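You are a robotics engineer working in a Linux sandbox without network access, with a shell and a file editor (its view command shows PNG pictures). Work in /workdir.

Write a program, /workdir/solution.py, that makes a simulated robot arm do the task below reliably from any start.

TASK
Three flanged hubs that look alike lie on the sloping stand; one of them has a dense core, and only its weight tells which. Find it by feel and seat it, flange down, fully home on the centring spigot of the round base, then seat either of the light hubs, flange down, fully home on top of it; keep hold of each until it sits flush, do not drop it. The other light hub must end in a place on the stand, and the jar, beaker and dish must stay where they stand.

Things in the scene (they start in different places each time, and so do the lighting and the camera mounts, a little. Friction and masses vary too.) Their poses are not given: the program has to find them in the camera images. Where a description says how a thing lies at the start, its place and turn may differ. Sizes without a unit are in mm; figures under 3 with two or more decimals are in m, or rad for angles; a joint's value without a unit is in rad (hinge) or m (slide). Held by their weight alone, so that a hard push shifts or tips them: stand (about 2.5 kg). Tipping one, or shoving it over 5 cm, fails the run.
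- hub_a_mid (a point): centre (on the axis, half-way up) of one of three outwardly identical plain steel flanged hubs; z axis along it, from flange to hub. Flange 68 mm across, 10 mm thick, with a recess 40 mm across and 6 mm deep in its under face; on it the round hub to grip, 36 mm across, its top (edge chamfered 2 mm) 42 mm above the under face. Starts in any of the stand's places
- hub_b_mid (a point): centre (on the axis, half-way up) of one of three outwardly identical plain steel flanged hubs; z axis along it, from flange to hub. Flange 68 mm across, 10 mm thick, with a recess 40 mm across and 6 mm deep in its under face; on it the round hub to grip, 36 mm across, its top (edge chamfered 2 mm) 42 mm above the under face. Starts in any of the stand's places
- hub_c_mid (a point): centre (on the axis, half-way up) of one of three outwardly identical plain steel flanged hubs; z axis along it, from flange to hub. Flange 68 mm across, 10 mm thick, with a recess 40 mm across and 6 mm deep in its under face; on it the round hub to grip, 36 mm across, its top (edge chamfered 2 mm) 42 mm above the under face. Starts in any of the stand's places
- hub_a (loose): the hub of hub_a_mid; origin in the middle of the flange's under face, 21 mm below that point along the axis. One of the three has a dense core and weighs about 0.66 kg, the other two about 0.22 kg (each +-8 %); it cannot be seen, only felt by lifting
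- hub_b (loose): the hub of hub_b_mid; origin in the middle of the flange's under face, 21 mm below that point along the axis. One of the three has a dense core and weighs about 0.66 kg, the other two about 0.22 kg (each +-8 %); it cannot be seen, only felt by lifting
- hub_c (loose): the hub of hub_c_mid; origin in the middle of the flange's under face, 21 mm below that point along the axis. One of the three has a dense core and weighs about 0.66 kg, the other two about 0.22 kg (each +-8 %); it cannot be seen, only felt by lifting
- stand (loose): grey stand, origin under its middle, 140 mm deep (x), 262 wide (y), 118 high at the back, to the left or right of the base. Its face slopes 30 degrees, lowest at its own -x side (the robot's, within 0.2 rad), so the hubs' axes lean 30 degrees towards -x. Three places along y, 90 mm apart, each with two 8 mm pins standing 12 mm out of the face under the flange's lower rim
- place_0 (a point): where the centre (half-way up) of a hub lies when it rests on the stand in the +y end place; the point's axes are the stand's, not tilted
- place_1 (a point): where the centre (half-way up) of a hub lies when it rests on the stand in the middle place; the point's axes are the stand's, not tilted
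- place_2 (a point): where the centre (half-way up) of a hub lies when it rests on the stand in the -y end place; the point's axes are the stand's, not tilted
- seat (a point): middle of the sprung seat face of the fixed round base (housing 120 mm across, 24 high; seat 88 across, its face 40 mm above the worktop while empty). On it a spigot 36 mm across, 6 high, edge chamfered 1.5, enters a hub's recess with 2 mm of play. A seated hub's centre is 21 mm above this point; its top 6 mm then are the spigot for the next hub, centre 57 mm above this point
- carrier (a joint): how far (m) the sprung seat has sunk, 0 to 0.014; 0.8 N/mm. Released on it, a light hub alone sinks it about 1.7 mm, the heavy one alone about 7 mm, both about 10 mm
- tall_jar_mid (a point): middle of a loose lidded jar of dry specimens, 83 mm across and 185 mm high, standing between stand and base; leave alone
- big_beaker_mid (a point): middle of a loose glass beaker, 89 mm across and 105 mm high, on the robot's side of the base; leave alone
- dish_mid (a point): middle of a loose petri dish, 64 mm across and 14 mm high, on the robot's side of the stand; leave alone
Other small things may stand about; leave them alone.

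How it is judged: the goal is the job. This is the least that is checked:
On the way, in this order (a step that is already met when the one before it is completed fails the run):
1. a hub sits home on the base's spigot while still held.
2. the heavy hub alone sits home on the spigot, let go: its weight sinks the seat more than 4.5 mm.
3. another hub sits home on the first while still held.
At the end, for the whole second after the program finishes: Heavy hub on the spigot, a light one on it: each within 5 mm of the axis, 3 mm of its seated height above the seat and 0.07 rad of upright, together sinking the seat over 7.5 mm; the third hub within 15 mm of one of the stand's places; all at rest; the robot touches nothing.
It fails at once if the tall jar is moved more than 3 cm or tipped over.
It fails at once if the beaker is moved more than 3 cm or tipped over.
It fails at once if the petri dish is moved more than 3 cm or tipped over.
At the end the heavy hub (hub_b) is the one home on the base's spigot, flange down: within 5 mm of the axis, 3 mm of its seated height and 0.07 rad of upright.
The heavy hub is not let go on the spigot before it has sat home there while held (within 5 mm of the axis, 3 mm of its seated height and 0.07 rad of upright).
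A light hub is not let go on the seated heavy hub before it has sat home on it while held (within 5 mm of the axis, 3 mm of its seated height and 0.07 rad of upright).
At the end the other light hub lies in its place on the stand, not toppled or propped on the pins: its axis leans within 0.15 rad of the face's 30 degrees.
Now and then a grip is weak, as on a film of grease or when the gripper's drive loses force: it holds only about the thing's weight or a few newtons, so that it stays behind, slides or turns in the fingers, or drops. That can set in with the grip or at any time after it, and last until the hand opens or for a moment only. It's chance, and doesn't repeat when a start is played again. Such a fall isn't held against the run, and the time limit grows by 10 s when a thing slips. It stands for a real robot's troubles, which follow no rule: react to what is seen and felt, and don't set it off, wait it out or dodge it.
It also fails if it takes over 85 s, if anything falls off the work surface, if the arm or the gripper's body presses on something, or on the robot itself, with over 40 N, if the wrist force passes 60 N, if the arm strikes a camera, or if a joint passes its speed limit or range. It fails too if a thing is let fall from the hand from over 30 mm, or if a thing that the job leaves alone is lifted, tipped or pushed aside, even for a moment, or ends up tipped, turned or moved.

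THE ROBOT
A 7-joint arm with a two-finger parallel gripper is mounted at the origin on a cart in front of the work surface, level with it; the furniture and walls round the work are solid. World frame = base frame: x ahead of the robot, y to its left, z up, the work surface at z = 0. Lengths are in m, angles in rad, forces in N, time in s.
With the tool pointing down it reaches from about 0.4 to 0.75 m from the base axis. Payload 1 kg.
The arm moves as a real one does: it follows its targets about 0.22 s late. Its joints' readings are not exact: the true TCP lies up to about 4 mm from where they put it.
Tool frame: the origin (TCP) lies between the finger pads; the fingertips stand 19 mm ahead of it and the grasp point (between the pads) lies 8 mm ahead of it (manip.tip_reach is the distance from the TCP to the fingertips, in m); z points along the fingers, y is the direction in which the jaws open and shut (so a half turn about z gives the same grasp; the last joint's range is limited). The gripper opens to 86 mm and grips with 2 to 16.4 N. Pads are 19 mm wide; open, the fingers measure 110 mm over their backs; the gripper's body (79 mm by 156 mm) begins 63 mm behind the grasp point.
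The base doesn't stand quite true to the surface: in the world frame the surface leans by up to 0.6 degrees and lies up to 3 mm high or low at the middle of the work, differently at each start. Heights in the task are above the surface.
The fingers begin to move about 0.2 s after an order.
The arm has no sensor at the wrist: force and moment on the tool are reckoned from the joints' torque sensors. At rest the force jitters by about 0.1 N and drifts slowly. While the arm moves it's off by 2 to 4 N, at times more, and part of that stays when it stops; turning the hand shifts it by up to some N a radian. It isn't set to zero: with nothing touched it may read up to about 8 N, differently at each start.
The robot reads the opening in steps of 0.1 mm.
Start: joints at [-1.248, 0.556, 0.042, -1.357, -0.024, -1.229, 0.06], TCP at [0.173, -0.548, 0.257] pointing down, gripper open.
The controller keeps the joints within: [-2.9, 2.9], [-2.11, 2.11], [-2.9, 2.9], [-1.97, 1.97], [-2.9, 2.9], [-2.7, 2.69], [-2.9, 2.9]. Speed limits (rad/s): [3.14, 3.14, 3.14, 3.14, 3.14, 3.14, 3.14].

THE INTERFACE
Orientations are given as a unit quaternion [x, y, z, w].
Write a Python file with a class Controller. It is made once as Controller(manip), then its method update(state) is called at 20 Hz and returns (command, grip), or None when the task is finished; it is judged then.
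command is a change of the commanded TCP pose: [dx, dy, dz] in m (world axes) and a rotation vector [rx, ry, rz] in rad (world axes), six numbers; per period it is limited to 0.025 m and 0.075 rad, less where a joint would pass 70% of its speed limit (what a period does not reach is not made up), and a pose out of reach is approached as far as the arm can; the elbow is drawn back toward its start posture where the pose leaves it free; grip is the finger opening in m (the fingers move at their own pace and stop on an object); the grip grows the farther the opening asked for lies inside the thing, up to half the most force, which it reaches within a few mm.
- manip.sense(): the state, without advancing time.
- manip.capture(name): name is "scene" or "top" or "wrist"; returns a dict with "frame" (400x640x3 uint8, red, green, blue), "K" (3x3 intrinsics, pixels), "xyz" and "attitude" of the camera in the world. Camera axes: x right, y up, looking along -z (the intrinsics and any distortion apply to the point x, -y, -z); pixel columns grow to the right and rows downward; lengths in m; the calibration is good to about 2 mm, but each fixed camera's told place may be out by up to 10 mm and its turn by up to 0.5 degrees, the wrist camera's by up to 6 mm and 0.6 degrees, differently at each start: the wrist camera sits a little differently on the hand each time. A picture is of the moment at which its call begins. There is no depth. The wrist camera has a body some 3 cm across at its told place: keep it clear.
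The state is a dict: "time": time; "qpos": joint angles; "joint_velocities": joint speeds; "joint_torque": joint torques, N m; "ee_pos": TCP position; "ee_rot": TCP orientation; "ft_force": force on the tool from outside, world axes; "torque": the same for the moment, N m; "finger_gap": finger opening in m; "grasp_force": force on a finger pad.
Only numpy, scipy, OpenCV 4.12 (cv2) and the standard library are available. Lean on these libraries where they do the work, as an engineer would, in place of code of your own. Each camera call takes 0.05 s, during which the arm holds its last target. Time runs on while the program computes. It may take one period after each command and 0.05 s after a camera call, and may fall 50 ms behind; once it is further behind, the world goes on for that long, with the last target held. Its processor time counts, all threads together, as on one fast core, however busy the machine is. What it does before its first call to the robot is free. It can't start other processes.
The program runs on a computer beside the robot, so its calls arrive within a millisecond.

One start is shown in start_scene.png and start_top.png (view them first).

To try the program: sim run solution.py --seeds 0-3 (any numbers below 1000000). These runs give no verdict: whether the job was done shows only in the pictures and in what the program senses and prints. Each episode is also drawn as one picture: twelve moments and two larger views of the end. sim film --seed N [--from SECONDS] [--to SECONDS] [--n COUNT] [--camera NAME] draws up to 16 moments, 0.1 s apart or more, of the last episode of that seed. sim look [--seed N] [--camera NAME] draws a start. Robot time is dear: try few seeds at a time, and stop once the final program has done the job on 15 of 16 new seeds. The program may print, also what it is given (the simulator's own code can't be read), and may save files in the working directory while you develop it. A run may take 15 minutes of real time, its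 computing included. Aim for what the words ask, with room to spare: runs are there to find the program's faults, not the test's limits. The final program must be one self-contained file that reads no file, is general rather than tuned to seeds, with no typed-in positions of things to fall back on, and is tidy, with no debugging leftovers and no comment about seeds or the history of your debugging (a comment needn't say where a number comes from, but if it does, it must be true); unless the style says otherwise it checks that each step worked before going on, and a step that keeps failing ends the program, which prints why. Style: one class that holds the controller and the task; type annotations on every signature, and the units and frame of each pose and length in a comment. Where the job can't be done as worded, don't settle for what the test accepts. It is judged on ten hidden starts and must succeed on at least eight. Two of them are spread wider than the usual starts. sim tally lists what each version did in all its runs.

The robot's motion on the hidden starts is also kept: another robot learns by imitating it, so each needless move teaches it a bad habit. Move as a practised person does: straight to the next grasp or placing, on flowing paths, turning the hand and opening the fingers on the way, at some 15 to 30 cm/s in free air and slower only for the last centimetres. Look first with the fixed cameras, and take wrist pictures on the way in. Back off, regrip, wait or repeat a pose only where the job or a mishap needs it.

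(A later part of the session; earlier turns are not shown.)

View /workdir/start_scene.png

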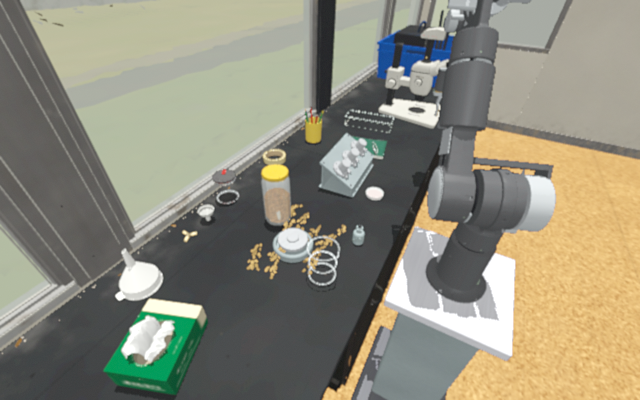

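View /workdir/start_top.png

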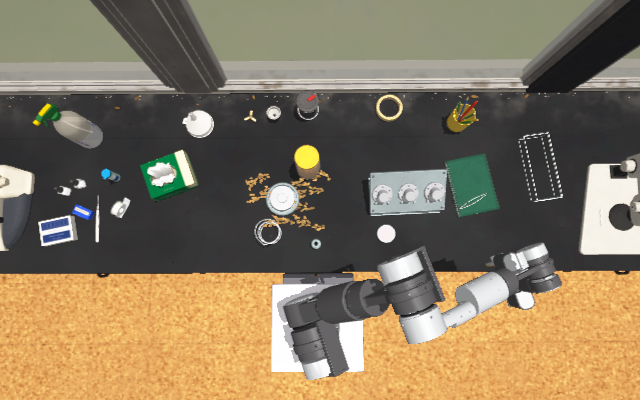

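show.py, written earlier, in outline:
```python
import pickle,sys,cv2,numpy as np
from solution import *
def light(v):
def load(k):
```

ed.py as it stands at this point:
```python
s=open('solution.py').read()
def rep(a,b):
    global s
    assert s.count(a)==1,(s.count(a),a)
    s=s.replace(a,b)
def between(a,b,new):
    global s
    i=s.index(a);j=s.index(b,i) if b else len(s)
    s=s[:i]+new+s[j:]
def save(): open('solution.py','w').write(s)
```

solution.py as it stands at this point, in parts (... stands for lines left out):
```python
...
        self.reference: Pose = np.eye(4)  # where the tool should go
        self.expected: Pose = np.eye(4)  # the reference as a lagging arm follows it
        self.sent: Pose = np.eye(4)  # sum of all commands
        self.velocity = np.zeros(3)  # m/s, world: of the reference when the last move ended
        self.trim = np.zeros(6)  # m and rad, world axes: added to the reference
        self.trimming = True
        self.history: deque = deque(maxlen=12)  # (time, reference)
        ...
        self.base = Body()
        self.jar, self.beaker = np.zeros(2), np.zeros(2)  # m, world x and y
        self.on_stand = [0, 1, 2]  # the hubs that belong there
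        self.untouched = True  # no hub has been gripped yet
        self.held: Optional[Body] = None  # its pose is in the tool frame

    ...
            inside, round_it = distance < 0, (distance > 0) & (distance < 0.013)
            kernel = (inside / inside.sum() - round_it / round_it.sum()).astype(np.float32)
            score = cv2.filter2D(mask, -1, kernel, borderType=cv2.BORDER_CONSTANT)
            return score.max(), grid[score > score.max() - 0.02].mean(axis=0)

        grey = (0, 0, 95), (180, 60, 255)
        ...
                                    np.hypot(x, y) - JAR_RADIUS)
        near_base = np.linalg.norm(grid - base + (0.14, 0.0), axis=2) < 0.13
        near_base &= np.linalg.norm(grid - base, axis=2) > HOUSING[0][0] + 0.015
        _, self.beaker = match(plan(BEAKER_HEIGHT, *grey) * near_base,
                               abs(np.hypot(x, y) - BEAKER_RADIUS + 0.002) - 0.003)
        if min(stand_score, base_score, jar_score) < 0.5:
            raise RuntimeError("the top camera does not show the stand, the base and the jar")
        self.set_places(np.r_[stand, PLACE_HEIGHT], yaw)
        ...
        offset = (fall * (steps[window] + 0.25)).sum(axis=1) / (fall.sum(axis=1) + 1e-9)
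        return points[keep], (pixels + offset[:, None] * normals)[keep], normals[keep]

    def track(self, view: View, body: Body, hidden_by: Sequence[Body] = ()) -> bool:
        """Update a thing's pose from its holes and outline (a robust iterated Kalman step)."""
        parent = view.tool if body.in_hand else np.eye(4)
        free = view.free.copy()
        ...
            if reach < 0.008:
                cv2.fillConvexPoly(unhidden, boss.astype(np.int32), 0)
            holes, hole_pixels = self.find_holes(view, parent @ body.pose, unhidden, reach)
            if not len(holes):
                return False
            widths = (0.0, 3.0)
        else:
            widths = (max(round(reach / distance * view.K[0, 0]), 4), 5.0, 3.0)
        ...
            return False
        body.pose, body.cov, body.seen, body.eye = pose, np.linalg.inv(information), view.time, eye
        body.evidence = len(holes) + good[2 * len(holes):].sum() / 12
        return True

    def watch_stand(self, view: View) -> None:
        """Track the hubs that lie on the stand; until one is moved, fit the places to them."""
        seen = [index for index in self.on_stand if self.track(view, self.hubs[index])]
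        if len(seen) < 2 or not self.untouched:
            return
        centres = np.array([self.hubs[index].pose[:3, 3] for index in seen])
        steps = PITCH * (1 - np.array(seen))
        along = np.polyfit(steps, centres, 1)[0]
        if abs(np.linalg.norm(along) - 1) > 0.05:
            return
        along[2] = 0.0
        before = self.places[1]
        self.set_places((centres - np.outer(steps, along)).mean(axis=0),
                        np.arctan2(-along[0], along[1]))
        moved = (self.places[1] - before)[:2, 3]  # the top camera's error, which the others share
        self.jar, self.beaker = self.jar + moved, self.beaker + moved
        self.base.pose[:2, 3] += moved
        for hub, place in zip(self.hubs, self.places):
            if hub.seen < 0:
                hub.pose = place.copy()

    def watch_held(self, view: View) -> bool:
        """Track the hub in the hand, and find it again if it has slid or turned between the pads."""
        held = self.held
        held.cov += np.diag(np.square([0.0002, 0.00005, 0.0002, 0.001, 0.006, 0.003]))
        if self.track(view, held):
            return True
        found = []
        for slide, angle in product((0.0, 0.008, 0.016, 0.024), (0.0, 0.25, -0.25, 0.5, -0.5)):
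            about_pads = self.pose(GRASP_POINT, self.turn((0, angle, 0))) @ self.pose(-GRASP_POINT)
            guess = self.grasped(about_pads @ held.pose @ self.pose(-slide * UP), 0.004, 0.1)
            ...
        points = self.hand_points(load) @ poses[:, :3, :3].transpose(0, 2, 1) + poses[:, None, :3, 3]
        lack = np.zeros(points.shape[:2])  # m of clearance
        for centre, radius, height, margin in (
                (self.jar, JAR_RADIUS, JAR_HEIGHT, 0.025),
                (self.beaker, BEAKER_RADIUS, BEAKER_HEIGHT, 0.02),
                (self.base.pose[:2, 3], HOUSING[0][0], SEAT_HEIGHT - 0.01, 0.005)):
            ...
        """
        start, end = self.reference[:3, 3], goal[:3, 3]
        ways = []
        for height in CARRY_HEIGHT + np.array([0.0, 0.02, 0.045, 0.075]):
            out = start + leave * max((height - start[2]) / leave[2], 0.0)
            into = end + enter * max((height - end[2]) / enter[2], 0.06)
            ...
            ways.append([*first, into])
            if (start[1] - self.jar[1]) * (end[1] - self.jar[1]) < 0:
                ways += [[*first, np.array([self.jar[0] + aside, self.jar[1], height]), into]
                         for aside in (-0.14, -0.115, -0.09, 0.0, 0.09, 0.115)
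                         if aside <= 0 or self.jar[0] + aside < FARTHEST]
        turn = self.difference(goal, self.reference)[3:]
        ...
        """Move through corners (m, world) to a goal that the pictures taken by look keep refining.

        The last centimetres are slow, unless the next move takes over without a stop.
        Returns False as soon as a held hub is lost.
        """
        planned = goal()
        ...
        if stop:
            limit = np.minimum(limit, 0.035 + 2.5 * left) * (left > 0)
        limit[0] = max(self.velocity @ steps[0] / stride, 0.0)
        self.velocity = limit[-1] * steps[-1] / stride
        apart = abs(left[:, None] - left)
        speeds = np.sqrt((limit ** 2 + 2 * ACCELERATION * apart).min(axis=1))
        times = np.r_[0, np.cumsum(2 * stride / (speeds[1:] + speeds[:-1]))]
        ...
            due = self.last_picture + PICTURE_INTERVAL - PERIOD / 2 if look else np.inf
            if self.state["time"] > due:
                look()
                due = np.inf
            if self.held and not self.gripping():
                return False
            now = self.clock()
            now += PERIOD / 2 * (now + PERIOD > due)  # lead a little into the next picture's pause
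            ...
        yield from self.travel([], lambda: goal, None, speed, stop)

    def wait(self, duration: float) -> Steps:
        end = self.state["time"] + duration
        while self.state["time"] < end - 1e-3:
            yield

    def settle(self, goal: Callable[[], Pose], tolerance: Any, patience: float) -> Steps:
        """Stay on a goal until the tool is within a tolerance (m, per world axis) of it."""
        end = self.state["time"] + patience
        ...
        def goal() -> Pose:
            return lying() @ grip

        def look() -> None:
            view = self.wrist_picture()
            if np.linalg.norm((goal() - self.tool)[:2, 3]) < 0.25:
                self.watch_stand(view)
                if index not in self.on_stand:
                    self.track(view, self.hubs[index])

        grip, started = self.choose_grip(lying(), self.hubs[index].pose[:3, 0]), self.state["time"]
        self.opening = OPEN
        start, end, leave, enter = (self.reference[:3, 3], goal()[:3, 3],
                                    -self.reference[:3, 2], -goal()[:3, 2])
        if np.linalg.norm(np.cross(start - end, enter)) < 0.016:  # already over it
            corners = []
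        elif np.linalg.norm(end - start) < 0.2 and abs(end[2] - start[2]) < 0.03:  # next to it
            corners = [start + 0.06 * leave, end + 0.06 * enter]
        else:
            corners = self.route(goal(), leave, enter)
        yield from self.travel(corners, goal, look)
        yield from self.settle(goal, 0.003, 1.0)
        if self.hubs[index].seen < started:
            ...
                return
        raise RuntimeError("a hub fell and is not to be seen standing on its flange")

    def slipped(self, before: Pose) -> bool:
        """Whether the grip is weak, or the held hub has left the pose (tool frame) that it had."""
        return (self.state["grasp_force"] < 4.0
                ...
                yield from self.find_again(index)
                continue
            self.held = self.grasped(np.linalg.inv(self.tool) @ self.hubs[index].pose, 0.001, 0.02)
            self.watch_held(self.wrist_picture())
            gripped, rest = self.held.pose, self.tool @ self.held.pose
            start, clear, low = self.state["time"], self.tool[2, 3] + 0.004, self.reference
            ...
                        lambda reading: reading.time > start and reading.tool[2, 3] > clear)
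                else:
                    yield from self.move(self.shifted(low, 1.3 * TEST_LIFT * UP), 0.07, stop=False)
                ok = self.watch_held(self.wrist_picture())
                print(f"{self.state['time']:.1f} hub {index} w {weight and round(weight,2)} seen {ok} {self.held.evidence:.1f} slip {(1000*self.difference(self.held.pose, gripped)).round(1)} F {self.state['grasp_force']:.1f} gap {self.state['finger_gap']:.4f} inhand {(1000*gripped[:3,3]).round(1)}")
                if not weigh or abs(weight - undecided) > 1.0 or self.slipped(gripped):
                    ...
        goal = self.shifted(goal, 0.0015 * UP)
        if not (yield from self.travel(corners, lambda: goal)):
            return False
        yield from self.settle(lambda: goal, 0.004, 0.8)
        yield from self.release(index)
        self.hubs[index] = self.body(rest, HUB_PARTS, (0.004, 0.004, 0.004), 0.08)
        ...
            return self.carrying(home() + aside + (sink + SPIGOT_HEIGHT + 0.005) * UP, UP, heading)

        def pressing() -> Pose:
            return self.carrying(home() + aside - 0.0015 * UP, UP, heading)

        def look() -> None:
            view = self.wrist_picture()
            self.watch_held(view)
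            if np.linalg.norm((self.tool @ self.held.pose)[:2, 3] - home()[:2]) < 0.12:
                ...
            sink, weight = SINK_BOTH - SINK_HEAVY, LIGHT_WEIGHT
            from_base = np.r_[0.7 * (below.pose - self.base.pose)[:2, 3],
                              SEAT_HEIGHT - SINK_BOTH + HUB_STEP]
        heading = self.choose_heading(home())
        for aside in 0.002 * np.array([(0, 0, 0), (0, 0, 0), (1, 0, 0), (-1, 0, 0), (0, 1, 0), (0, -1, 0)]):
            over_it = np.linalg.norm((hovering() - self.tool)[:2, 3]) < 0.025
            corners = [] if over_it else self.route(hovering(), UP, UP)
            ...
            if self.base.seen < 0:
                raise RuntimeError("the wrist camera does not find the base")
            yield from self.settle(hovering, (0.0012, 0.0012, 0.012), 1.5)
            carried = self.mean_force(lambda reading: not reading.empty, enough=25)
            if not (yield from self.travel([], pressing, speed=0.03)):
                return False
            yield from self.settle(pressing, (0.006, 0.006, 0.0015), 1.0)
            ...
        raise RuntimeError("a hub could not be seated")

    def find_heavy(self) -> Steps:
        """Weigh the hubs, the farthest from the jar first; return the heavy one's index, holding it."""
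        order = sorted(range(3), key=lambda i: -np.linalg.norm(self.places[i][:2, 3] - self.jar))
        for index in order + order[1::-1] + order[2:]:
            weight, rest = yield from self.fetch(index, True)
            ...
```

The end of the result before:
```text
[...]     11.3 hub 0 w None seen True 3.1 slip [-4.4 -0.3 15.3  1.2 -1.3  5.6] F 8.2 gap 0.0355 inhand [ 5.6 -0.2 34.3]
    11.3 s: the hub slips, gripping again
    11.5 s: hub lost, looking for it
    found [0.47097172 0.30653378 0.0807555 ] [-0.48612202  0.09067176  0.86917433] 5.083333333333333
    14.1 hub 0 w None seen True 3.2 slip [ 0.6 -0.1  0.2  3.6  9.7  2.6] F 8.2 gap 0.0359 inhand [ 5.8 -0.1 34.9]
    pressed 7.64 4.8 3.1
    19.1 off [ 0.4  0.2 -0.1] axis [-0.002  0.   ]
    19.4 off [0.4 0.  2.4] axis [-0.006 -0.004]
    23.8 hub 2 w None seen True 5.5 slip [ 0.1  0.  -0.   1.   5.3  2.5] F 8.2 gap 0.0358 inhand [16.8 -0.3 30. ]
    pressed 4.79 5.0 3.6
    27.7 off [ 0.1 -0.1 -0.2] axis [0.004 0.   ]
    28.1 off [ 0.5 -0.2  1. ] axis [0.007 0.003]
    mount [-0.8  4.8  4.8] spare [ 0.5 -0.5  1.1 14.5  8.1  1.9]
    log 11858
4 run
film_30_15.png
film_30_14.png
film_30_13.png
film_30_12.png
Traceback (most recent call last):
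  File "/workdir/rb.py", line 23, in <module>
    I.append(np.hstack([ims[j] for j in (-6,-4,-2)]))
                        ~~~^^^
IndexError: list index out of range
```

View /workdir/pics/film_30_14.png

```bash
cd /workdir; cat > paths.py <<'E'
from show import *
I=[]
for k in sys.argv[1:]:
    d=load(k);c=Controller(None);v=d['V'][0];S=2.2
    im=cv2.resize(v.frame,None,fx=S,fy=S,interpolation=cv2.INTER_CUBIC)
    P=np.array([l['ee_pos'] for l in d['L']]);H=[l['held'] is not None for l in d['L']]
    uv=(c.project(v,np.eye(4),P)*S).astype(int)
    for a,b,h in zip(uv,uv[1:],H): cv2.line(im,tuple(a),tuple(b),(255,60,60) if h else (60,200,255),1,cv2.LINE_AA)
    class M:
        def sense(s): return d['L'][0]
        def capture(s,n): return dict(K=v.K,frame=v.frame,xyz=v.camera[:3,3],attitude=Rotation.from_matrix(v.camera[:3,:3]).as_quat())
    e=Controller(M());e.survey()
    for xy,r,h in ((e.jar,JAR_RADIUS,JAR_HEIGHT),(e.beaker,BEAKER_RADIUS,BEAKER_HEIGHT)):
        cv2.polylines(im,[(c.project(v,c.pose(np.r_[xy,0]),c.rims([(r,h)]))*S).astype('i4')],True,(0,255,0),1)
    im=im[230:630,380:1080].copy();cv2.putText(im,k,(5,20),0,.7,(255,255,0),2)
    side=np.full((170,700,3),255,'u1');q=np.c_[350-P[:,1]*600,169-P[:,2]*600].astype(int)
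    for a,b,h in zip(q,q[1:],H): cv2.line(side,tuple(a),tuple(b),(255,60,60) if h else (0,100,255),1,cv2.LINE_AA)
    I.append(np.vstack([im,side]))
    Q=np.array([l['qpos'] for l in d['L']]);e.jar=d['jar']
    gap=1
    for l in d['L']:
        T=c.pose(l['ee_pos'],Rotation.from_quat(l['ee_rot']).as_matrix());p=c.apply(T,c.hand_points(l['held']))
        gap=min(gap,np.hypot((np.linalg.norm(p[:,:2]-d['jar'],axis=1)-JAR_RADIUS).clip(0),(p[:,2]-JAR_HEIGHT).clip(0)).min())
    print(k,'q min',Q.min(0).round(2),'max',Q.max(0).round(2),'jar gap %.3f'%gap)
while len(I)%3: I.append(I[0]*0)
cv2.imwrite('d/W.png',np.vstack([np.hstack(I[i:i+3]) for i in range(0,len(I),3)])[...,::-1])
E
python3 paths.py 4 5 6 7 10 11 12 14 15
```

View /workdir/d/W.png

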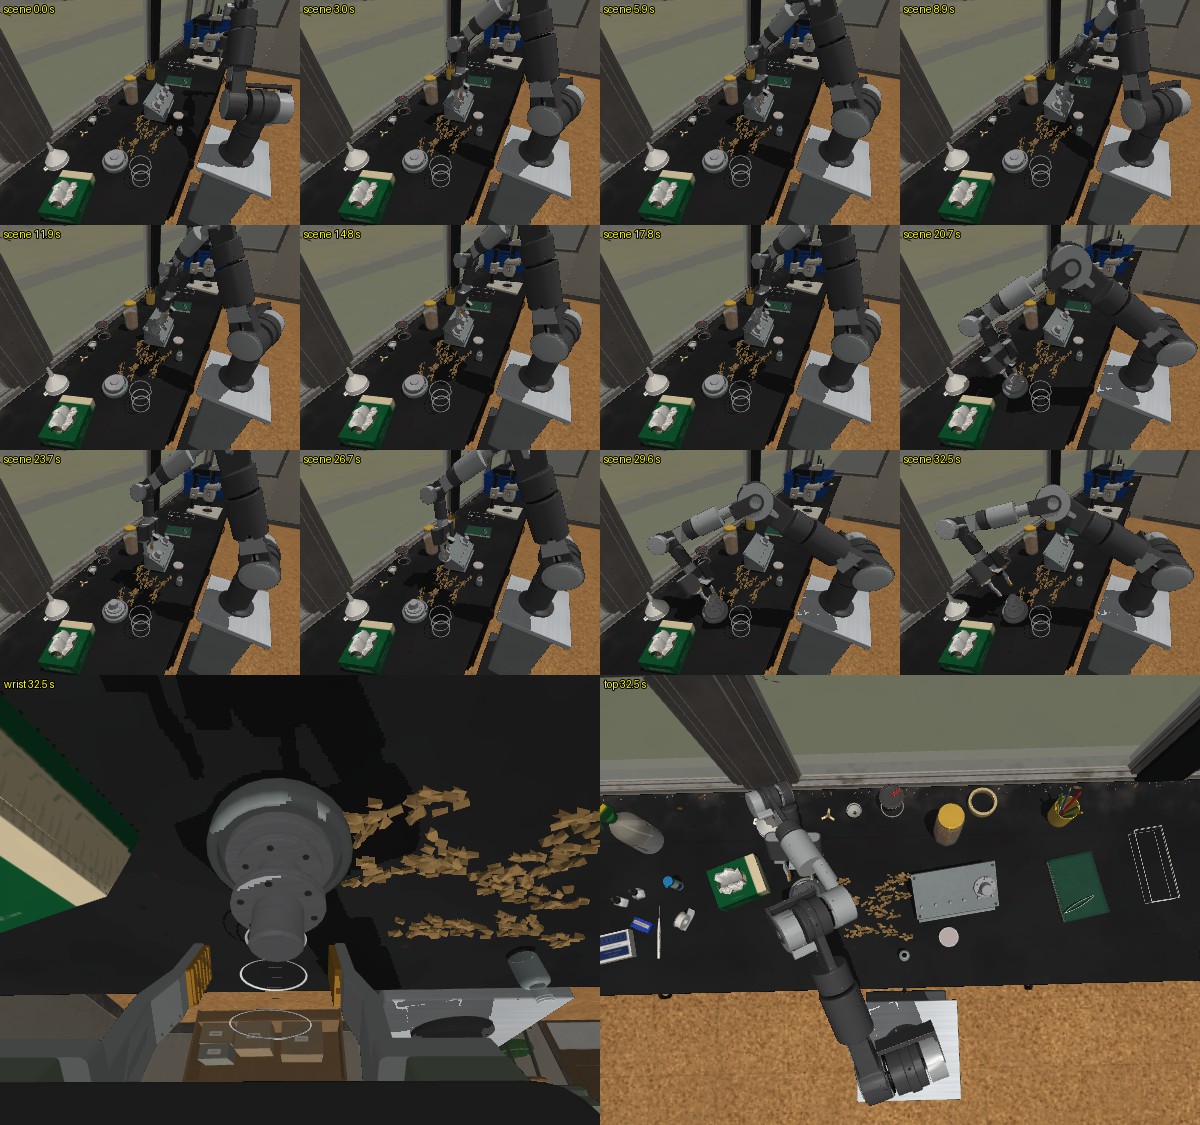

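```text
4 q min [-1.25  0.38 -0.38 -1.81 -0.52 -1.31 -1.16] max [ 0.86  0.96  0.12 -1.13  0.07 -0.4   1.13] jar gap 0.018
5 q min [-1.25  0.39 -0.04 -1.92 -0.02 -1.6  -0.53] max [ 0.32  0.98  0.33 -1.03  0.33 -0.53  0.82] jar gap 0.051
6 q min [-1.25  0.35 -0.28 -1.86 -0.48 -1.73 -0.27] max [ 0.87  1.    0.16 -0.83 -0.   -0.37  1.15] jar gap 0.029
7 q min [-1.25  0.43 -0.06 -1.81 -0.11 -1.5  -0.56] max [ 0.42  1.03  0.36 -0.75  0.22 -0.31  1.06] jar gap 0.029
10 q min [-1.25  0.35 -0.37 -1.81 -0.48 -1.47 -0.52] max [ 1.03  0.93  0.09 -1.1   0.06 -0.38  1.34] jar gap 0.022
11 q min [-1.25  0.33 -0.39 -1.88 -0.43 -1.69 -0.13] max [ 0.82  1.1   0.35 -0.58  0.08 -0.37  1.15] jar gap 0.017
12 q min [-1.25  0.29 -0.21 -1.9  -0.08 -1.31 -0.82] max [ 0.45  0.87  0.39 -1.17  0.42 -0.23  0.91] jar gap 0.030
14 q min [-1.25  0.32 -0.09 -1.93 -0.02 -1.84 -1.06] max [ 0.44  1.07  0.36 -0.75  0.56 -0.44  0.62] jar gap 0.114
15 q min [-1.25  0.25 -0.26 -1.86 -0.44 -1.78 -0.65] max [ 0.98  1.04  0.21 -0.92  0.12 -0.54  1.29] jar gap 0.032
```

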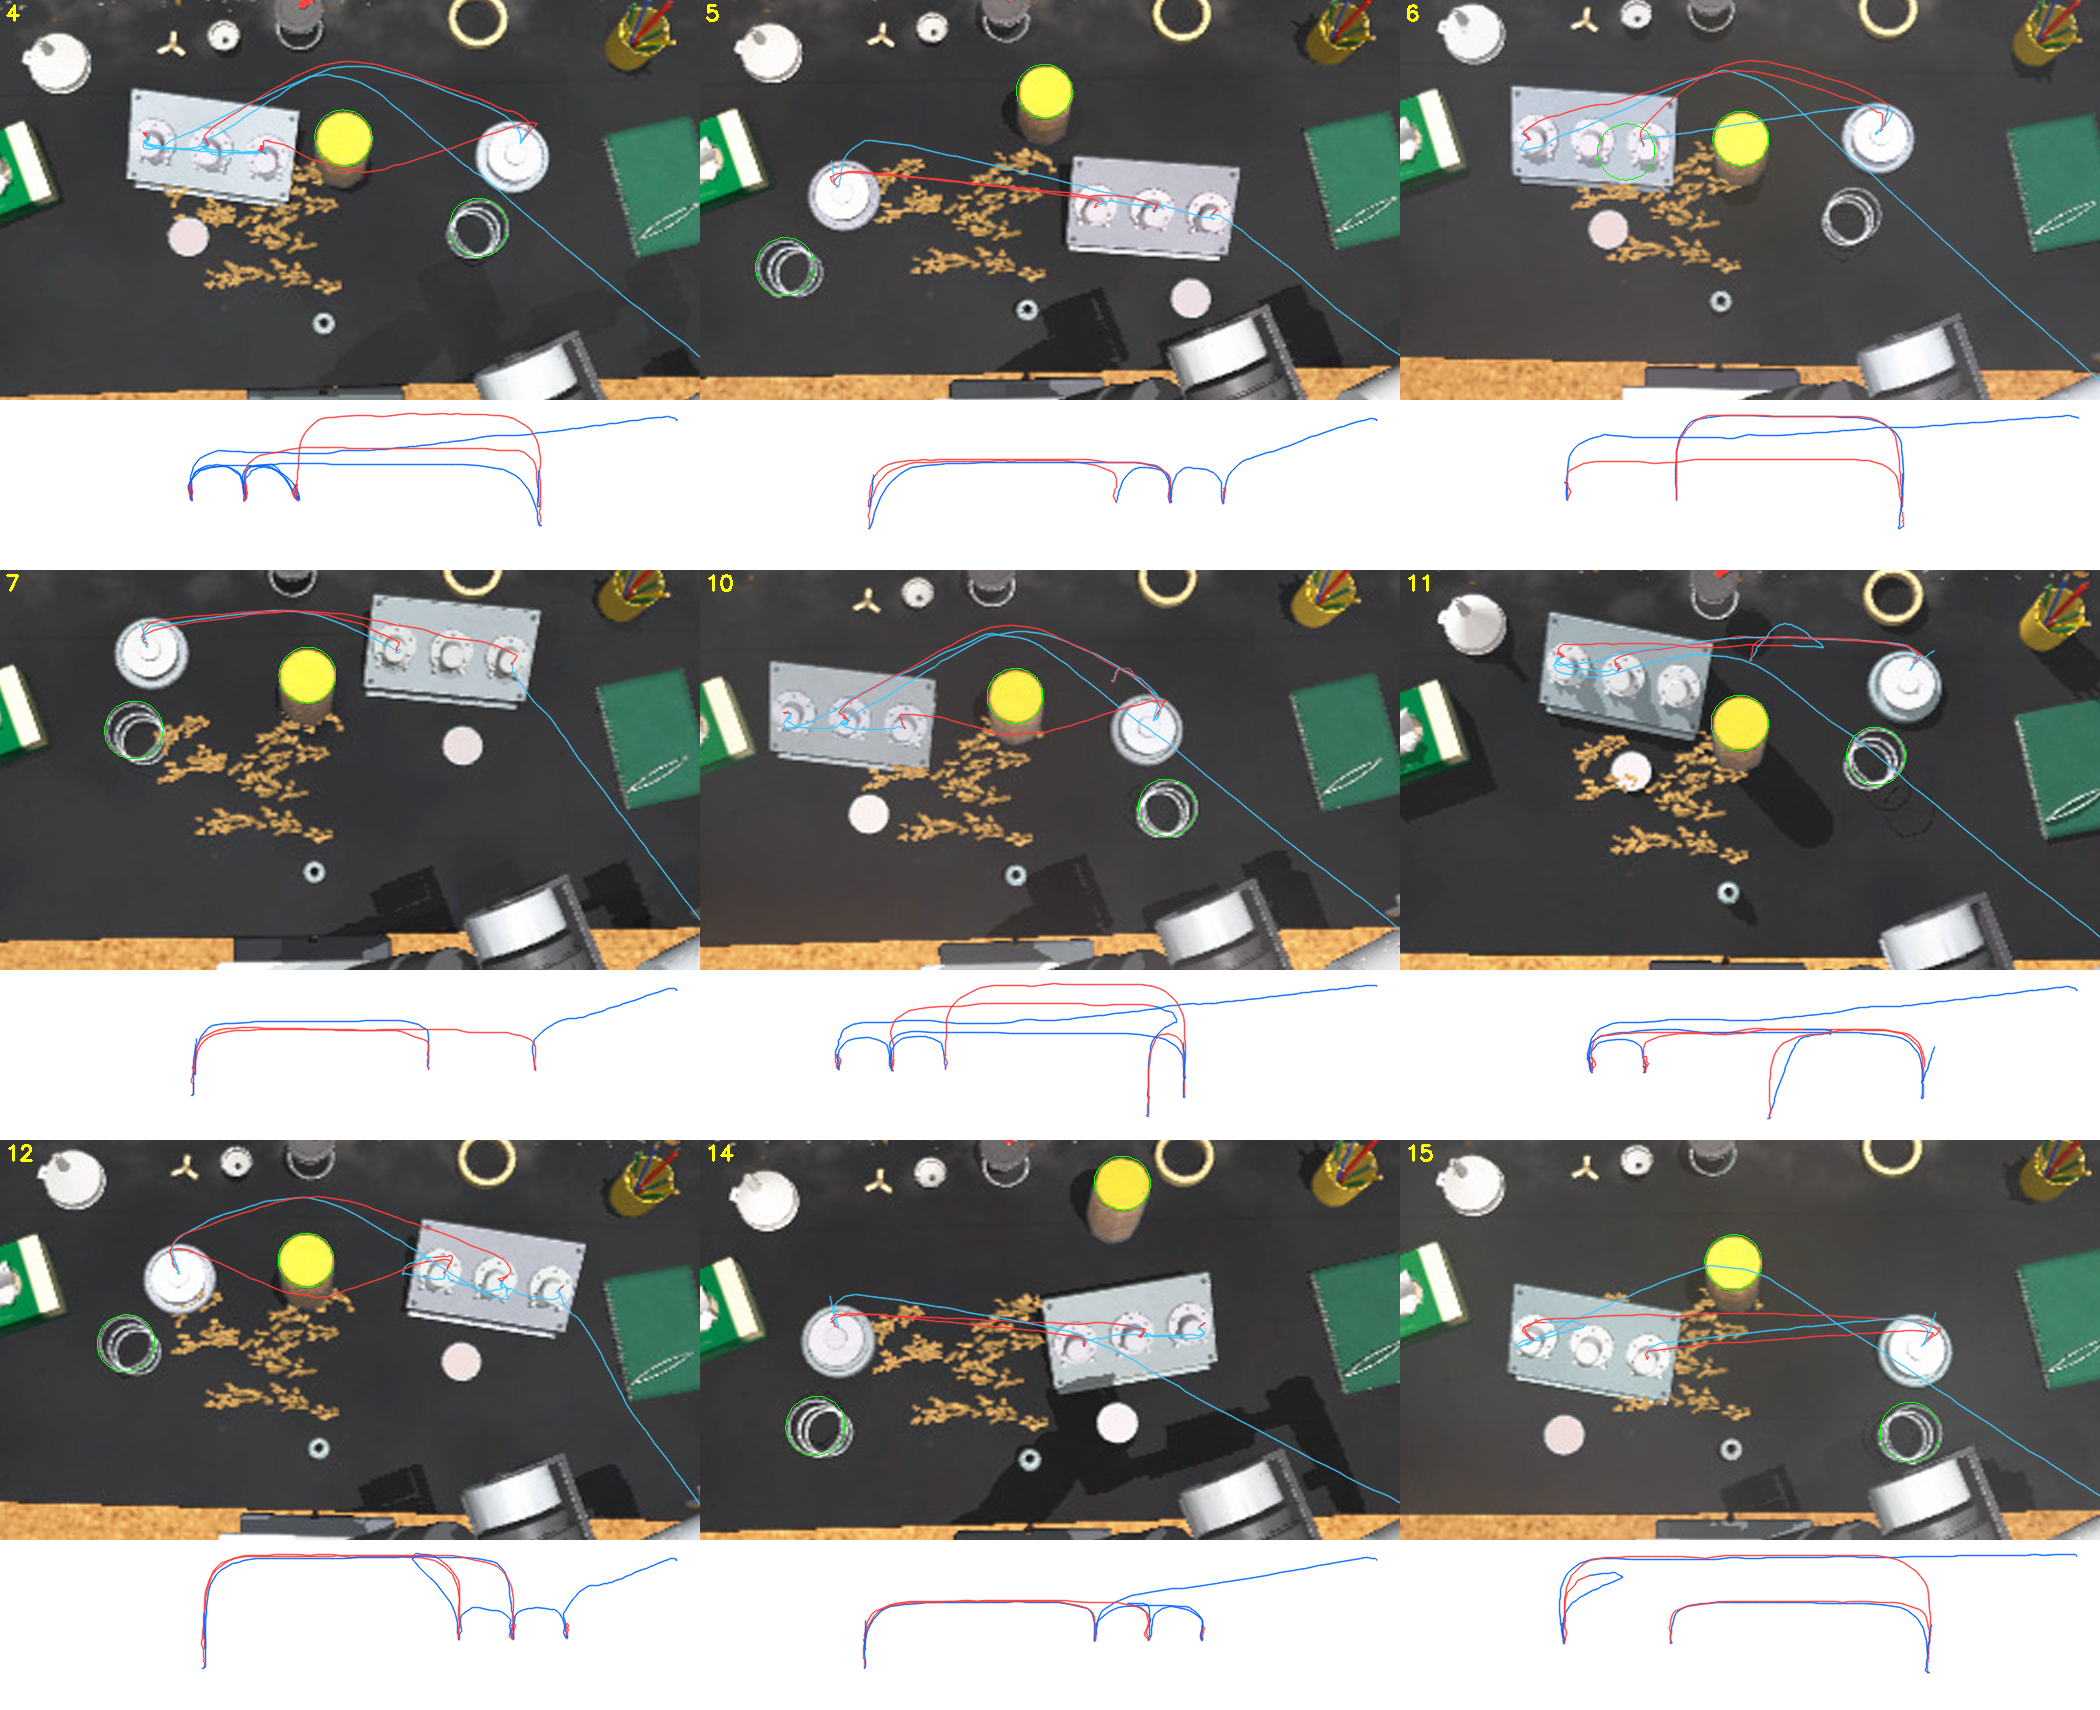

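```bash
cd /workdir; python3 - <<'E'
from ed import *
import ed,re
# survey
rep("            return score.max(), grid[score > score.max() - 0.02].mean(axis=0)","""            near_peak = np.linalg.norm(grid - grid.reshape(-1, 2)[score.argmax()], axis=2) < 0.02
            return score.max(), grid[near_peak & (score >= 0.97 * score.max())].mean(axis=0)""")
rep("""        _, self.beaker = match(plan(BEAKER_HEIGHT, *grey) * near_base,
                               abs(np.hypot(x, y) - BEAKER_RADIUS + 0.002) - 0.003)
""","""        _, self.beaker = match(plan(BEAKER_HEIGHT / 2, *grey) * near_base,  # only its rings show
                               abs(np.hypot(x, y) - BEAKER_RADIUS + 0.003) - 0.012)
""")
between("    def watch_stand","        along[2] = 0.0",'''    def watch_stand(self, view: View) -> None:
        """Track the hubs that lie on the stand; until one is moved, fit the places to them."""
        seen = [index for index in self.on_stand
                if self.track(view, self.hubs[index], fewest=2 if self.stand_seen else 4)]
        if not seen or not self.untouched:
            return
        centres = np.array([self.hubs[index].pose[:3, 3] for index in seen])
        steps = PITCH * (1 - np.array(seen))
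        along = np.polyfit(steps, centres, 1)[0] if len(seen) > 1 else self.places[1][:3, 1].copy()
        if abs(np.linalg.norm(along) - 1) > 0.05:
            return
        self.stand_seen = True
''')
rep("""        for hub, place in zip(self.hubs, self.places):
            if hub.seen < 0:
                hub.pose = place.copy()
""","""        for index, place in enumerate(self.places):
            if self.hubs[index].seen < 0:
                self.hubs[index] = self.body(place, HUB_PARTS, (0.006, 0.006, 0.004), 0.03)
""")
rep("        self.untouched = True","        self.stand_seen = False  # by the wrist camera\n        self.untouched = True")
rep("hidden_by: Sequence[Body] = ()) -> bool:\n        \"\"\"Update a thing's pose from its holes and outline (a robust iterated Kalman step).\"\"\"","hidden_by: Sequence[Body] = (),\n              fewest: int = 2) -> bool:\n        \"\"\"Update a thing's pose from its outline and, for a hub, at least the fewest holes.\n\n        This is a robust iterated Kalman step. Returns whether the thing was found.\n        \"\"\"")
rep("""            if not len(holes):
                return False
            widths""","""            if len(holes) < fewest:
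                return False
            widths""")
rep("(self.jar, JAR_RADIUS, JAR_HEIGHT, 0.025),","(self.jar, JAR_RADIUS + (0.0 if self.stand_seen else 0.015), JAR_HEIGHT, 0.025),")
rep("np.array([0.0, 0.02, 0.045, 0.075])","np.array([0.0, 0.025, 0.055, 0.075, 0.09])")
rep("(-0.14, -0.115, -0.09, 0.0, 0.09, 0.115)","(-0.14, -0.115, -0.09, -0.045, 0.0, 0.09, 0.115)")
# travel
rep("""                look()
                due = np.inf
""","""                if look() is False:
                    return False
                due = np.inf
""")
rep("Returns False as soon as a held hub is lost.","Returns False as soon as look does, or a held hub is lost.")
rep("        self.velocity = limit[-1] * steps[-1] / stride\n","        self.velocity = np.zeros(3)\n")
rep("""            yield
        return True

    def move""","""            yield
        self.velocity = speeds[-1] * steps[-1] / stride
        return True

    def move""")
rep("""        end = self.state["time"] + duration
""","""        end, self.velocity = self.state["time"] + duration, np.zeros(3)
""")
between("        def look() -> None:\n            view = self.wrist_picture()\n            if np.linalg.norm((goal()","        grip, started",'''        def look() -> bool:
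            view = self.wrist_picture()
            if self.mount_fits and np.linalg.norm((goal() - self.tool)[:2, 3]) < 0.25:
                self.watch_stand(view)
                if index not in self.on_stand:
                    self.track(view, self.hubs[index])
            return bool(self.hubs[index].seen >= started
                        or np.linalg.norm((goal() - self.reference)[:3, 3]) > 0.06)

''')
between("        if np.linalg.norm(np.cross(start - end","        elif np.linalg.norm(end - start) < 0.2",'''        astride = np.linalg.norm(end - start) < 0.05 and abs((end - start) @ goal()[:3, 1]) < 0.008
        if astride or np.linalg.norm(np.cross(end - start, enter)) < 0.012:
            corners = []
''')
between("        yield from self.travel(corners, goal, look)","    def slipped",'''        if not (yield from self.travel(corners, goal, look)):
            return False
        yield from self.settle(goal, (0.003, 0.003, 0.003), 1.0)
        return self.hubs[index].seen >= started or look()

    def find_again(self, index: int) -> Steps:
        """Find a hub that is not where it should be, looking from here and then from higher up."""
        print(f"{self.state['time']:.1f} s: looking for a hub that got away")
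        near = self.tool[:3, 3]
        self.held, self.opening = None, OPEN
        down = self.turn(np.arctan2(near[1], near[0]) * UP) @ self.turn((np.pi, 0, 0))
        for vantage in (None, self.shifted(self.reference, max(0.22 - near[2], 0.03) * UP),
                        self.pose(np.r_[near[:2], 0.32], down)):
            if vantage is not None:
                yield from self.move(vantage)
            yield from self.wait(0.4)
            if self.search(self.wrist_picture(), index, near):
                return
        raise RuntimeError("a hub is lost: it is nowhere to be seen standing on its flange")

''')
rep("tolerance: Any, patience: float","tolerance: Sequence[float], patience: float")
rep("self.settle(lambda: goal, 0.004, 0.8)","self.settle(lambda: goal, (0.004, 0.004, 0.004), 0.8)")
rep("aside - 0.0015 * UP","aside - 0.0005 * UP")
rep("            carried = self.mean_force(lambda reading: not reading.empty, enough=25)\n","            if carried is None:\n                carried = self.mean_force(lambda reading: not reading.empty, enough=25)\n")
rep("        heading = self.choose_heading(home())\n","        heading, carried = self.choose_heading(home()), None\n")
rep("the farthest from the jar first","the farthest from the base first")
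rep("-np.linalg.norm(self.places[i][:2, 3] - self.jar))","-np.linalg.norm((self.places[i] - self.base.pose)[:2, 3]))")
rep("ok = self.watch_held","self.watch_held")
ed.s=re.sub(r"(?m)^ *print\((f\"\{self.state\['time'\]:.1f\} (hub|off)|'pressed'|'mount').*\n","",ed.s)
save()
E
sed -n '/# ---.* task/,$p' solution.py; cat > bias.py <<'E'
from show import *
np.set_printoptions(precision=1,suppress=True)
for k in range(4,16):
    d=load(k);v=d['V'][0]
    class M:
        def sense(s): return d['L'][0]
        def capture(s,n): return dict(K=v.K,frame=v.frame,xyz=v.camera[:3,3],attitude=Rotation.from_matrix(v.camera[:3,:3]).as_quat())
    e=Controller(M());e.survey();a=1000*(d['places'][1]-e.places[1])[:3,3];b=1000*(d['base'].pose-e.base.pose)[:3,3]
    print(k,a,b,a-b,'yaw',np.round(d['places'][1][0,1]-e.places[1][0,1],3),'beaker',1000*(e.beaker-e.base.pose[:2,3]))
E
python3 bias.py
```

```text
    # --------------------------------------------------------------------- task

    def reach(self, index: int) -> Steps:
        """Bring the open fingers round a hub, watching it on the way; return whether it was seen."""
        def lying() -> Pose:
            hub = self.hubs[index].pose
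            place = self.place_of(hub)
            rotation = self.swing(UP, hub[:3, 2]) if place is None else place[:3, :3]
            return self.pose(hub[:3, 3], rotation)

        def goal() -> Pose:
            return lying() @ grip

        def look() -> bool:
            view = self.wrist_picture()
            if self.mount_fits and np.linalg.norm((goal() - self.tool)[:2, 3]) < 0.25:
                self.watch_stand(view)
                if index not in self.on_stand:
                    self.track(view, self.hubs[index])
            return bool(self.hubs[index].seen >= started
                        or np.linalg.norm((goal() - self.reference)[:3, 3]) > 0.06)

        grip, started = self.choose_grip(lying(), self.hubs[index].pose[:3, 0]), self.state["time"]
        self.opening = OPEN
        start, end, leave, enter = (self.reference[:3, 3], goal()[:3, 3],
                                    -self.reference[:3, 2], -goal()[:3, 2])
        astride = np.linalg.norm(end - start) < 0.05 and abs((end - start) @ goal()[:3, 1]) < 0.008
        if astride or np.linalg.norm(np.cross(end - start, enter)) < 0.012:
            corners = []
        elif np.linalg.norm(end - start) < 0.2 and abs(end[2] - start[2]) < 0.03:  # next to it
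            corners = [start + 0.06 * leave, end + 0.06 * enter]
        else:
            corners = self.route(goal(), leave, enter)
        if not (yield from self.travel(corners, goal, look)):
            return False
        yield from self.settle(goal, (0.003, 0.003, 0.003), 1.0)
        return self.hubs[index].seen >= started or look()

    def find_again(self, index: int) -> Steps:
        """Find a hub that is not where it should be, looking from here and then from higher up."""
        print(f"{self.state['time']:.1f} s: looking for a hub that got away")
        near = self.tool[:3, 3]
        self.held, self.opening = None, OPEN
        down = self.turn(np.arctan2(near[1], near[0]) * UP) @ self.turn((np.pi, 0, 0))
        for vantage in (None, self.shifted(self.reference, max(0.22 - near[2], 0.03) * UP),
                        self.pose(np.r_[near[:2], 0.32], down)):
            if vantage is not None:
                yield from self.move(vantage)
            yield from self.wait(0.4)
            if self.search(self.wrist_picture(), index, near):
                return
        raise RuntimeError("a hub is lost: it is nowhere to be seen standing on its flange")

    def slipped(self, before: Pose) -> bool:
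        """Whether the grip is weak, or the held hub has left the pose (tool frame) that it had."""
        return (self.state["grasp_force"] < 4.0
                or np.linalg.norm((self.held.pose - before)[:3, 3]) > 0.004
                or self.held.pose[:3, 2] @ before[:3, 2] < np.cos(0.1))

    def fetch(self, index: int, weigh: bool) -> Steps:
        """Grip a hub and lift it clear; return its weight (N) and the pose it lay in."""
        undecided = (HEAVY_WEIGHT + LIGHT_WEIGHT) / 2
        for _ in range(TRIES):
            if not (yield from self.reach(index)):
                yield from self.find_again(index)
                continue
            empty = self.mean_force(lambda reading: reading.empty, enough=25)
            self.untouched = False
            yield from self.close_hand()
            if abs(self.state["finger_gap"] - HUB_WIDTH) > 0.005:
                yield from self.find_again(index)
                continue
            self.held = self.grasped(np.linalg.inv(self.tool) @ self.hubs[index].pose, 0.001, 0.02)
            self.watch_held(self.wrist_picture())
            gripped, rest = self.held.pose, self.tool @ self.held.pose
            start, clear, low = self.state["time"], self.tool[2, 3] + 0.004, self.reference
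            weight = None
            for heights in ((TEST_LIFT,), (0.008, TEST_LIFT)):  # the second heft only if in doubt
                if weigh:
                    for height in heights:
                        yield from self.move(self.shifted(low, height * UP), 0.06)
                    yield from self.wait(0.15)
                    weight = empty - self.mean_force(
                        lambda reading: reading.time > start and reading.tool[2, 3] > clear)
                else:
                    yield from self.move(self.shifted(low, 1.3 * TEST_LIFT * UP), 0.07, stop=False)
                self.watch_held(self.wrist_picture())
                if not weigh or abs(weight - undecided) > 1.0 or self.slipped(gripped):
                    break
            if not self.gripping():
                yield from self.find_again(index)
            elif self.slipped(gripped):
                print(f"{self.state['time']:.1f} s: the hub slips, gripping again")
                if not (yield from self.set_down(index, rest, [])):
                    yield from self.find_again(index)
            else:
                return weight, rest
        raise RuntimeError("a hub could not be gripped and lifted")

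    def set_down(self, index: int, rest: Pose, corners: Optional[list[Array]]) -> Steps:
        """Lay the held hub in a pose and let go; return False if it is lost on the way.

        With no corners to pass, the hand keeps its turn, and the support rights a hub that has
        turned between the pads. If corners is None, a route is planned.
        """
        if corners is None:
            goal = self.carrying(rest[:3, 3], rest[:3, 2], self.tool[:3, :3])
            corners = self.route(goal, UP, UP)
        else:
            pinch = (GRASP_POINT - self.held.pose[:3, 3]) @ self.held.pose[:3, 2] * UP  # hub frame
            goal = self.shifted(self.tool, self.apply(rest, pinch)
                                - self.apply(self.tool @ self.held.pose, pinch))
        goal = self.shifted(goal, 0.0015 * UP)
        if not (yield from self.travel(corners, lambda: goal)):
            return False
        yield from self.settle(lambda: goal, (0.004, 0.004, 0.004), 0.8)
        yield from self.release(index)
        self.hubs[index] = self.body(rest, HUB_PARTS, (0.004, 0.004, 0.004), 0.08)
        return True

    def put_back(self, index: int, rest: Pose) -> Steps:
        """Return the held hub, which was lifted from the pose rest, to a place on the stand."""
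        for _ in range(TRIES):
            if self.place_of(rest) is None:
                done = yield from self.set_down(index, self.places[index] @ self.pose((0.002, 0, 0)), None)
            else:
                done = yield from self.set_down(index, rest, [])
            if done:
                return
            yield from self.find_again(index)
            if self.place_of(self.hubs[index].pose) is not None:
                return
            _, rest = yield from self.fetch(index, False)
        raise RuntimeError("a light hub could not be put back on the stand")

    def seat(self, index: int, below: Optional[Body]) -> Steps:
        """Carry the held hub to the base, press it home there or on the hub below, and let go.

        Returns False if the hub is lost on the way or does not stay home.
        """
        def home() -> Array:
            return self.base.pose[:3, 3] + from_base

        def hovering() -> Pose:
            return self.carrying(home() + aside + (sink + SPIGOT_HEIGHT + 0.005) * UP, UP, heading)

        def pressing() -> Pose:
            return self.carrying(home() + aside - 0.0005 * UP, UP, heading)

        def look() -> None:
            view = self.wrist_picture()
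            self.watch_held(view)
            if np.linalg.norm((self.tool @ self.held.pose)[:2, 3] - home()[:2]) < 0.12:
                self.track(view, self.base, [self.held] + [below] * (below is not None))

        def is_home(hub: Pose, slack: float) -> bool:
            off = hub[:3, 3] - home()
            return max(np.linalg.norm(off[:2]), off[2]) < slack and hub[2, 2] > np.cos(0.055)

        # from_base: m, world axes, from the base's origin to the origin of the seated hub
        if below is None:
            sink, weight, from_base = SINK_HEAVY, HEAVY_WEIGHT, (SEAT_HEIGHT - SINK_HEAVY) * UP
        else:
            sink, weight = SINK_BOTH - SINK_HEAVY, LIGHT_WEIGHT
            from_base = np.r_[0.7 * (below.pose - self.base.pose)[:2, 3],
                              SEAT_HEIGHT - SINK_BOTH + HUB_STEP]
        heading, carried = self.choose_heading(home()), None
        for aside in 0.002 * np.array([(0, 0, 0), (0, 0, 0), (1, 0, 0), (-1, 0, 0), (0, 1, 0), (0, -1, 0)]):
            over_it = np.linalg.norm((hovering() - self.tool)[:2, 3]) < 0.025
            corners = [] if over_it else self.route(hovering(), UP, UP)
            if not (yield from self.travel(corners, hovering, look)):
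                return False
            if self.base.seen < 0:
                raise RuntimeError("the wrist camera does not find the base")
            yield from self.settle(hovering, (0.0012, 0.0012, 0.012), 1.5)
            if carried is None:
                carried = self.mean_force(lambda reading: not reading.empty, enough=25)
            if not (yield from self.travel([], pressing, speed=0.03)):
                return False
            yield from self.settle(pressing, (0.006, 0.006, 0.0015), 1.0)
            self.watch_held(self.wrist_picture())
            pressed = self.mean_force(lambda reading: reading.time > self.state["time"] - 0.12) - carried
            if not self.gripping():
                return False
            if is_home(self.tool @ self.held.pose, 0.003) and pressed < weight + 4.0:
                yield from self.release(index)
                self.track(self.wrist_picture(), self.hubs[index])
                return is_home(self.hubs[index].pose, 0.0045)
        raise RuntimeError("the hub does not go home on its spigot")

    def stack(self, index: int, below: Optional[Body]) -> Steps:
        """Seat the held hub, fetching it again if it falls or does not sit right when let go."""
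        self.on_stand.remove(index)
        for _ in range(TRIES):
            if (yield from self.seat(index, below)):
                self.base.parts = self.base_parts(SINK_HEAVY)
                return
            yield from self.find_again(index)
            yield from self.fetch(index, False)
        raise RuntimeError("a hub could not be seated")

    def find_heavy(self) -> Steps:
        """Weigh the hubs, the farthest from the base first; return the heavy one's index, holding it."""
        order = sorted(range(3), key=lambda i: -np.linalg.norm((self.places[i] - self.base.pose)[:2, 3]))
        for index in order + order[1::-1] + order[2:]:
            weight, rest = yield from self.fetch(index, True)
            if weight > (HEAVY_WEIGHT + LIGHT_WEIGHT) / 2:
                return index
            yield from self.put_back(index, rest)
        raise RuntimeError("none of the hubs feels heavy")

    def effort(self, index: int) -> float:
        """Cost of fetching a hub from the stand; one that is out of its place should be taken."""
        place = self.place_of(self.hubs[index].pose)
        if place is None:
            return -1.0
        grip = self.choose_grip(place, place[:3, 0])
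        return np.linalg.norm((place - self.tool)[:3, 3]) + 0.5 * (1 - grip[0, 0])

    def run(self) -> Steps:
        self.survey()
        heavy = yield from self.find_heavy()
        yield from self.stack(heavy, None)
        light = min(self.on_stand, key=self.effort)
        yield from self.fetch(light, False)
        yield from self.stack(light, self.hubs[heavy])
        spare = self.on_stand[0]
        if self.place_of(self.hubs[spare].pose) is None:
            _, rest = yield from self.fetch(spare, False)
            yield from self.put_back(spare, rest)
        yield from self.move(self.reference @ self.pose(-0.06 * UP))
        yield from self.wait(0.25)
4 [11.7 -1.   6.2] [15.5 -5.8  3.4] [-3.8  4.8  2.8] yaw 0.003 beaker [-122.   70.]
5 [ 5.3 -3.3  0.9] [ 2.   3.5 -0.4] [ 3.3 -6.8  1.3] yaw 0.013 beaker [-122.   80.]
6 [1.6 3.2 5.3] [-1.   3.4 -0.2] [ 2.6 -0.3  5.5] yaw 0.009 beaker [-139.3   49.3]
7 [-11.9  -3.3   4.3] [-2.  -2.1  5. ] [-9.9 -1.3 -0.7] yaw -0.01 beaker [-140.   16.]
8 [1.6 4.5 3.3] [ 2.4  2.5 -0.4] [-0.9  2.   3.7] yaw 0.013 beaker [-138.   -4.]
9 [-8.5 -6.6  3. ] [-9.6 -1.6 -6.1] [ 1.1 -5.   9.1] yaw 0.013 beaker [-130.  -26.]
10 [ 3.7 -4.9  5.7] [ 5.2 -7.6  1.1] [-1.4  2.7  4.6] yaw 0.017 beaker [-138.  -20.]
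11 [17.7  0.1  2.8] [16.  -4.3 -1.8] [1.7 4.4 4.6] yaw 0.035 beaker [-130.   56.]
12 [  1.9 -10.2   8.1] [ 0.4 -6.6  1.4] [ 1.4 -3.6  6.7] yaw -0.026 beaker [-120.   70.]
13 [-6.5 -7.4  3.1] [-8.1 -6.5  0.2] [ 1.5 -1.   2.9] yaw -0.016 beaker [-134.   56.]
14 [  3.2 -11.8   3.9] [ 7.4 -8.1 -1.6] [-4.2 -3.7  5.5] yaw 0.019 beaker [-146.   22.]
15 [ 2.7 -4.  -0.2] [ 1.5 -8.3 -5.9] [1.2 4.3 5.6] yaw 0.025 beaker [-136.   20.]
```

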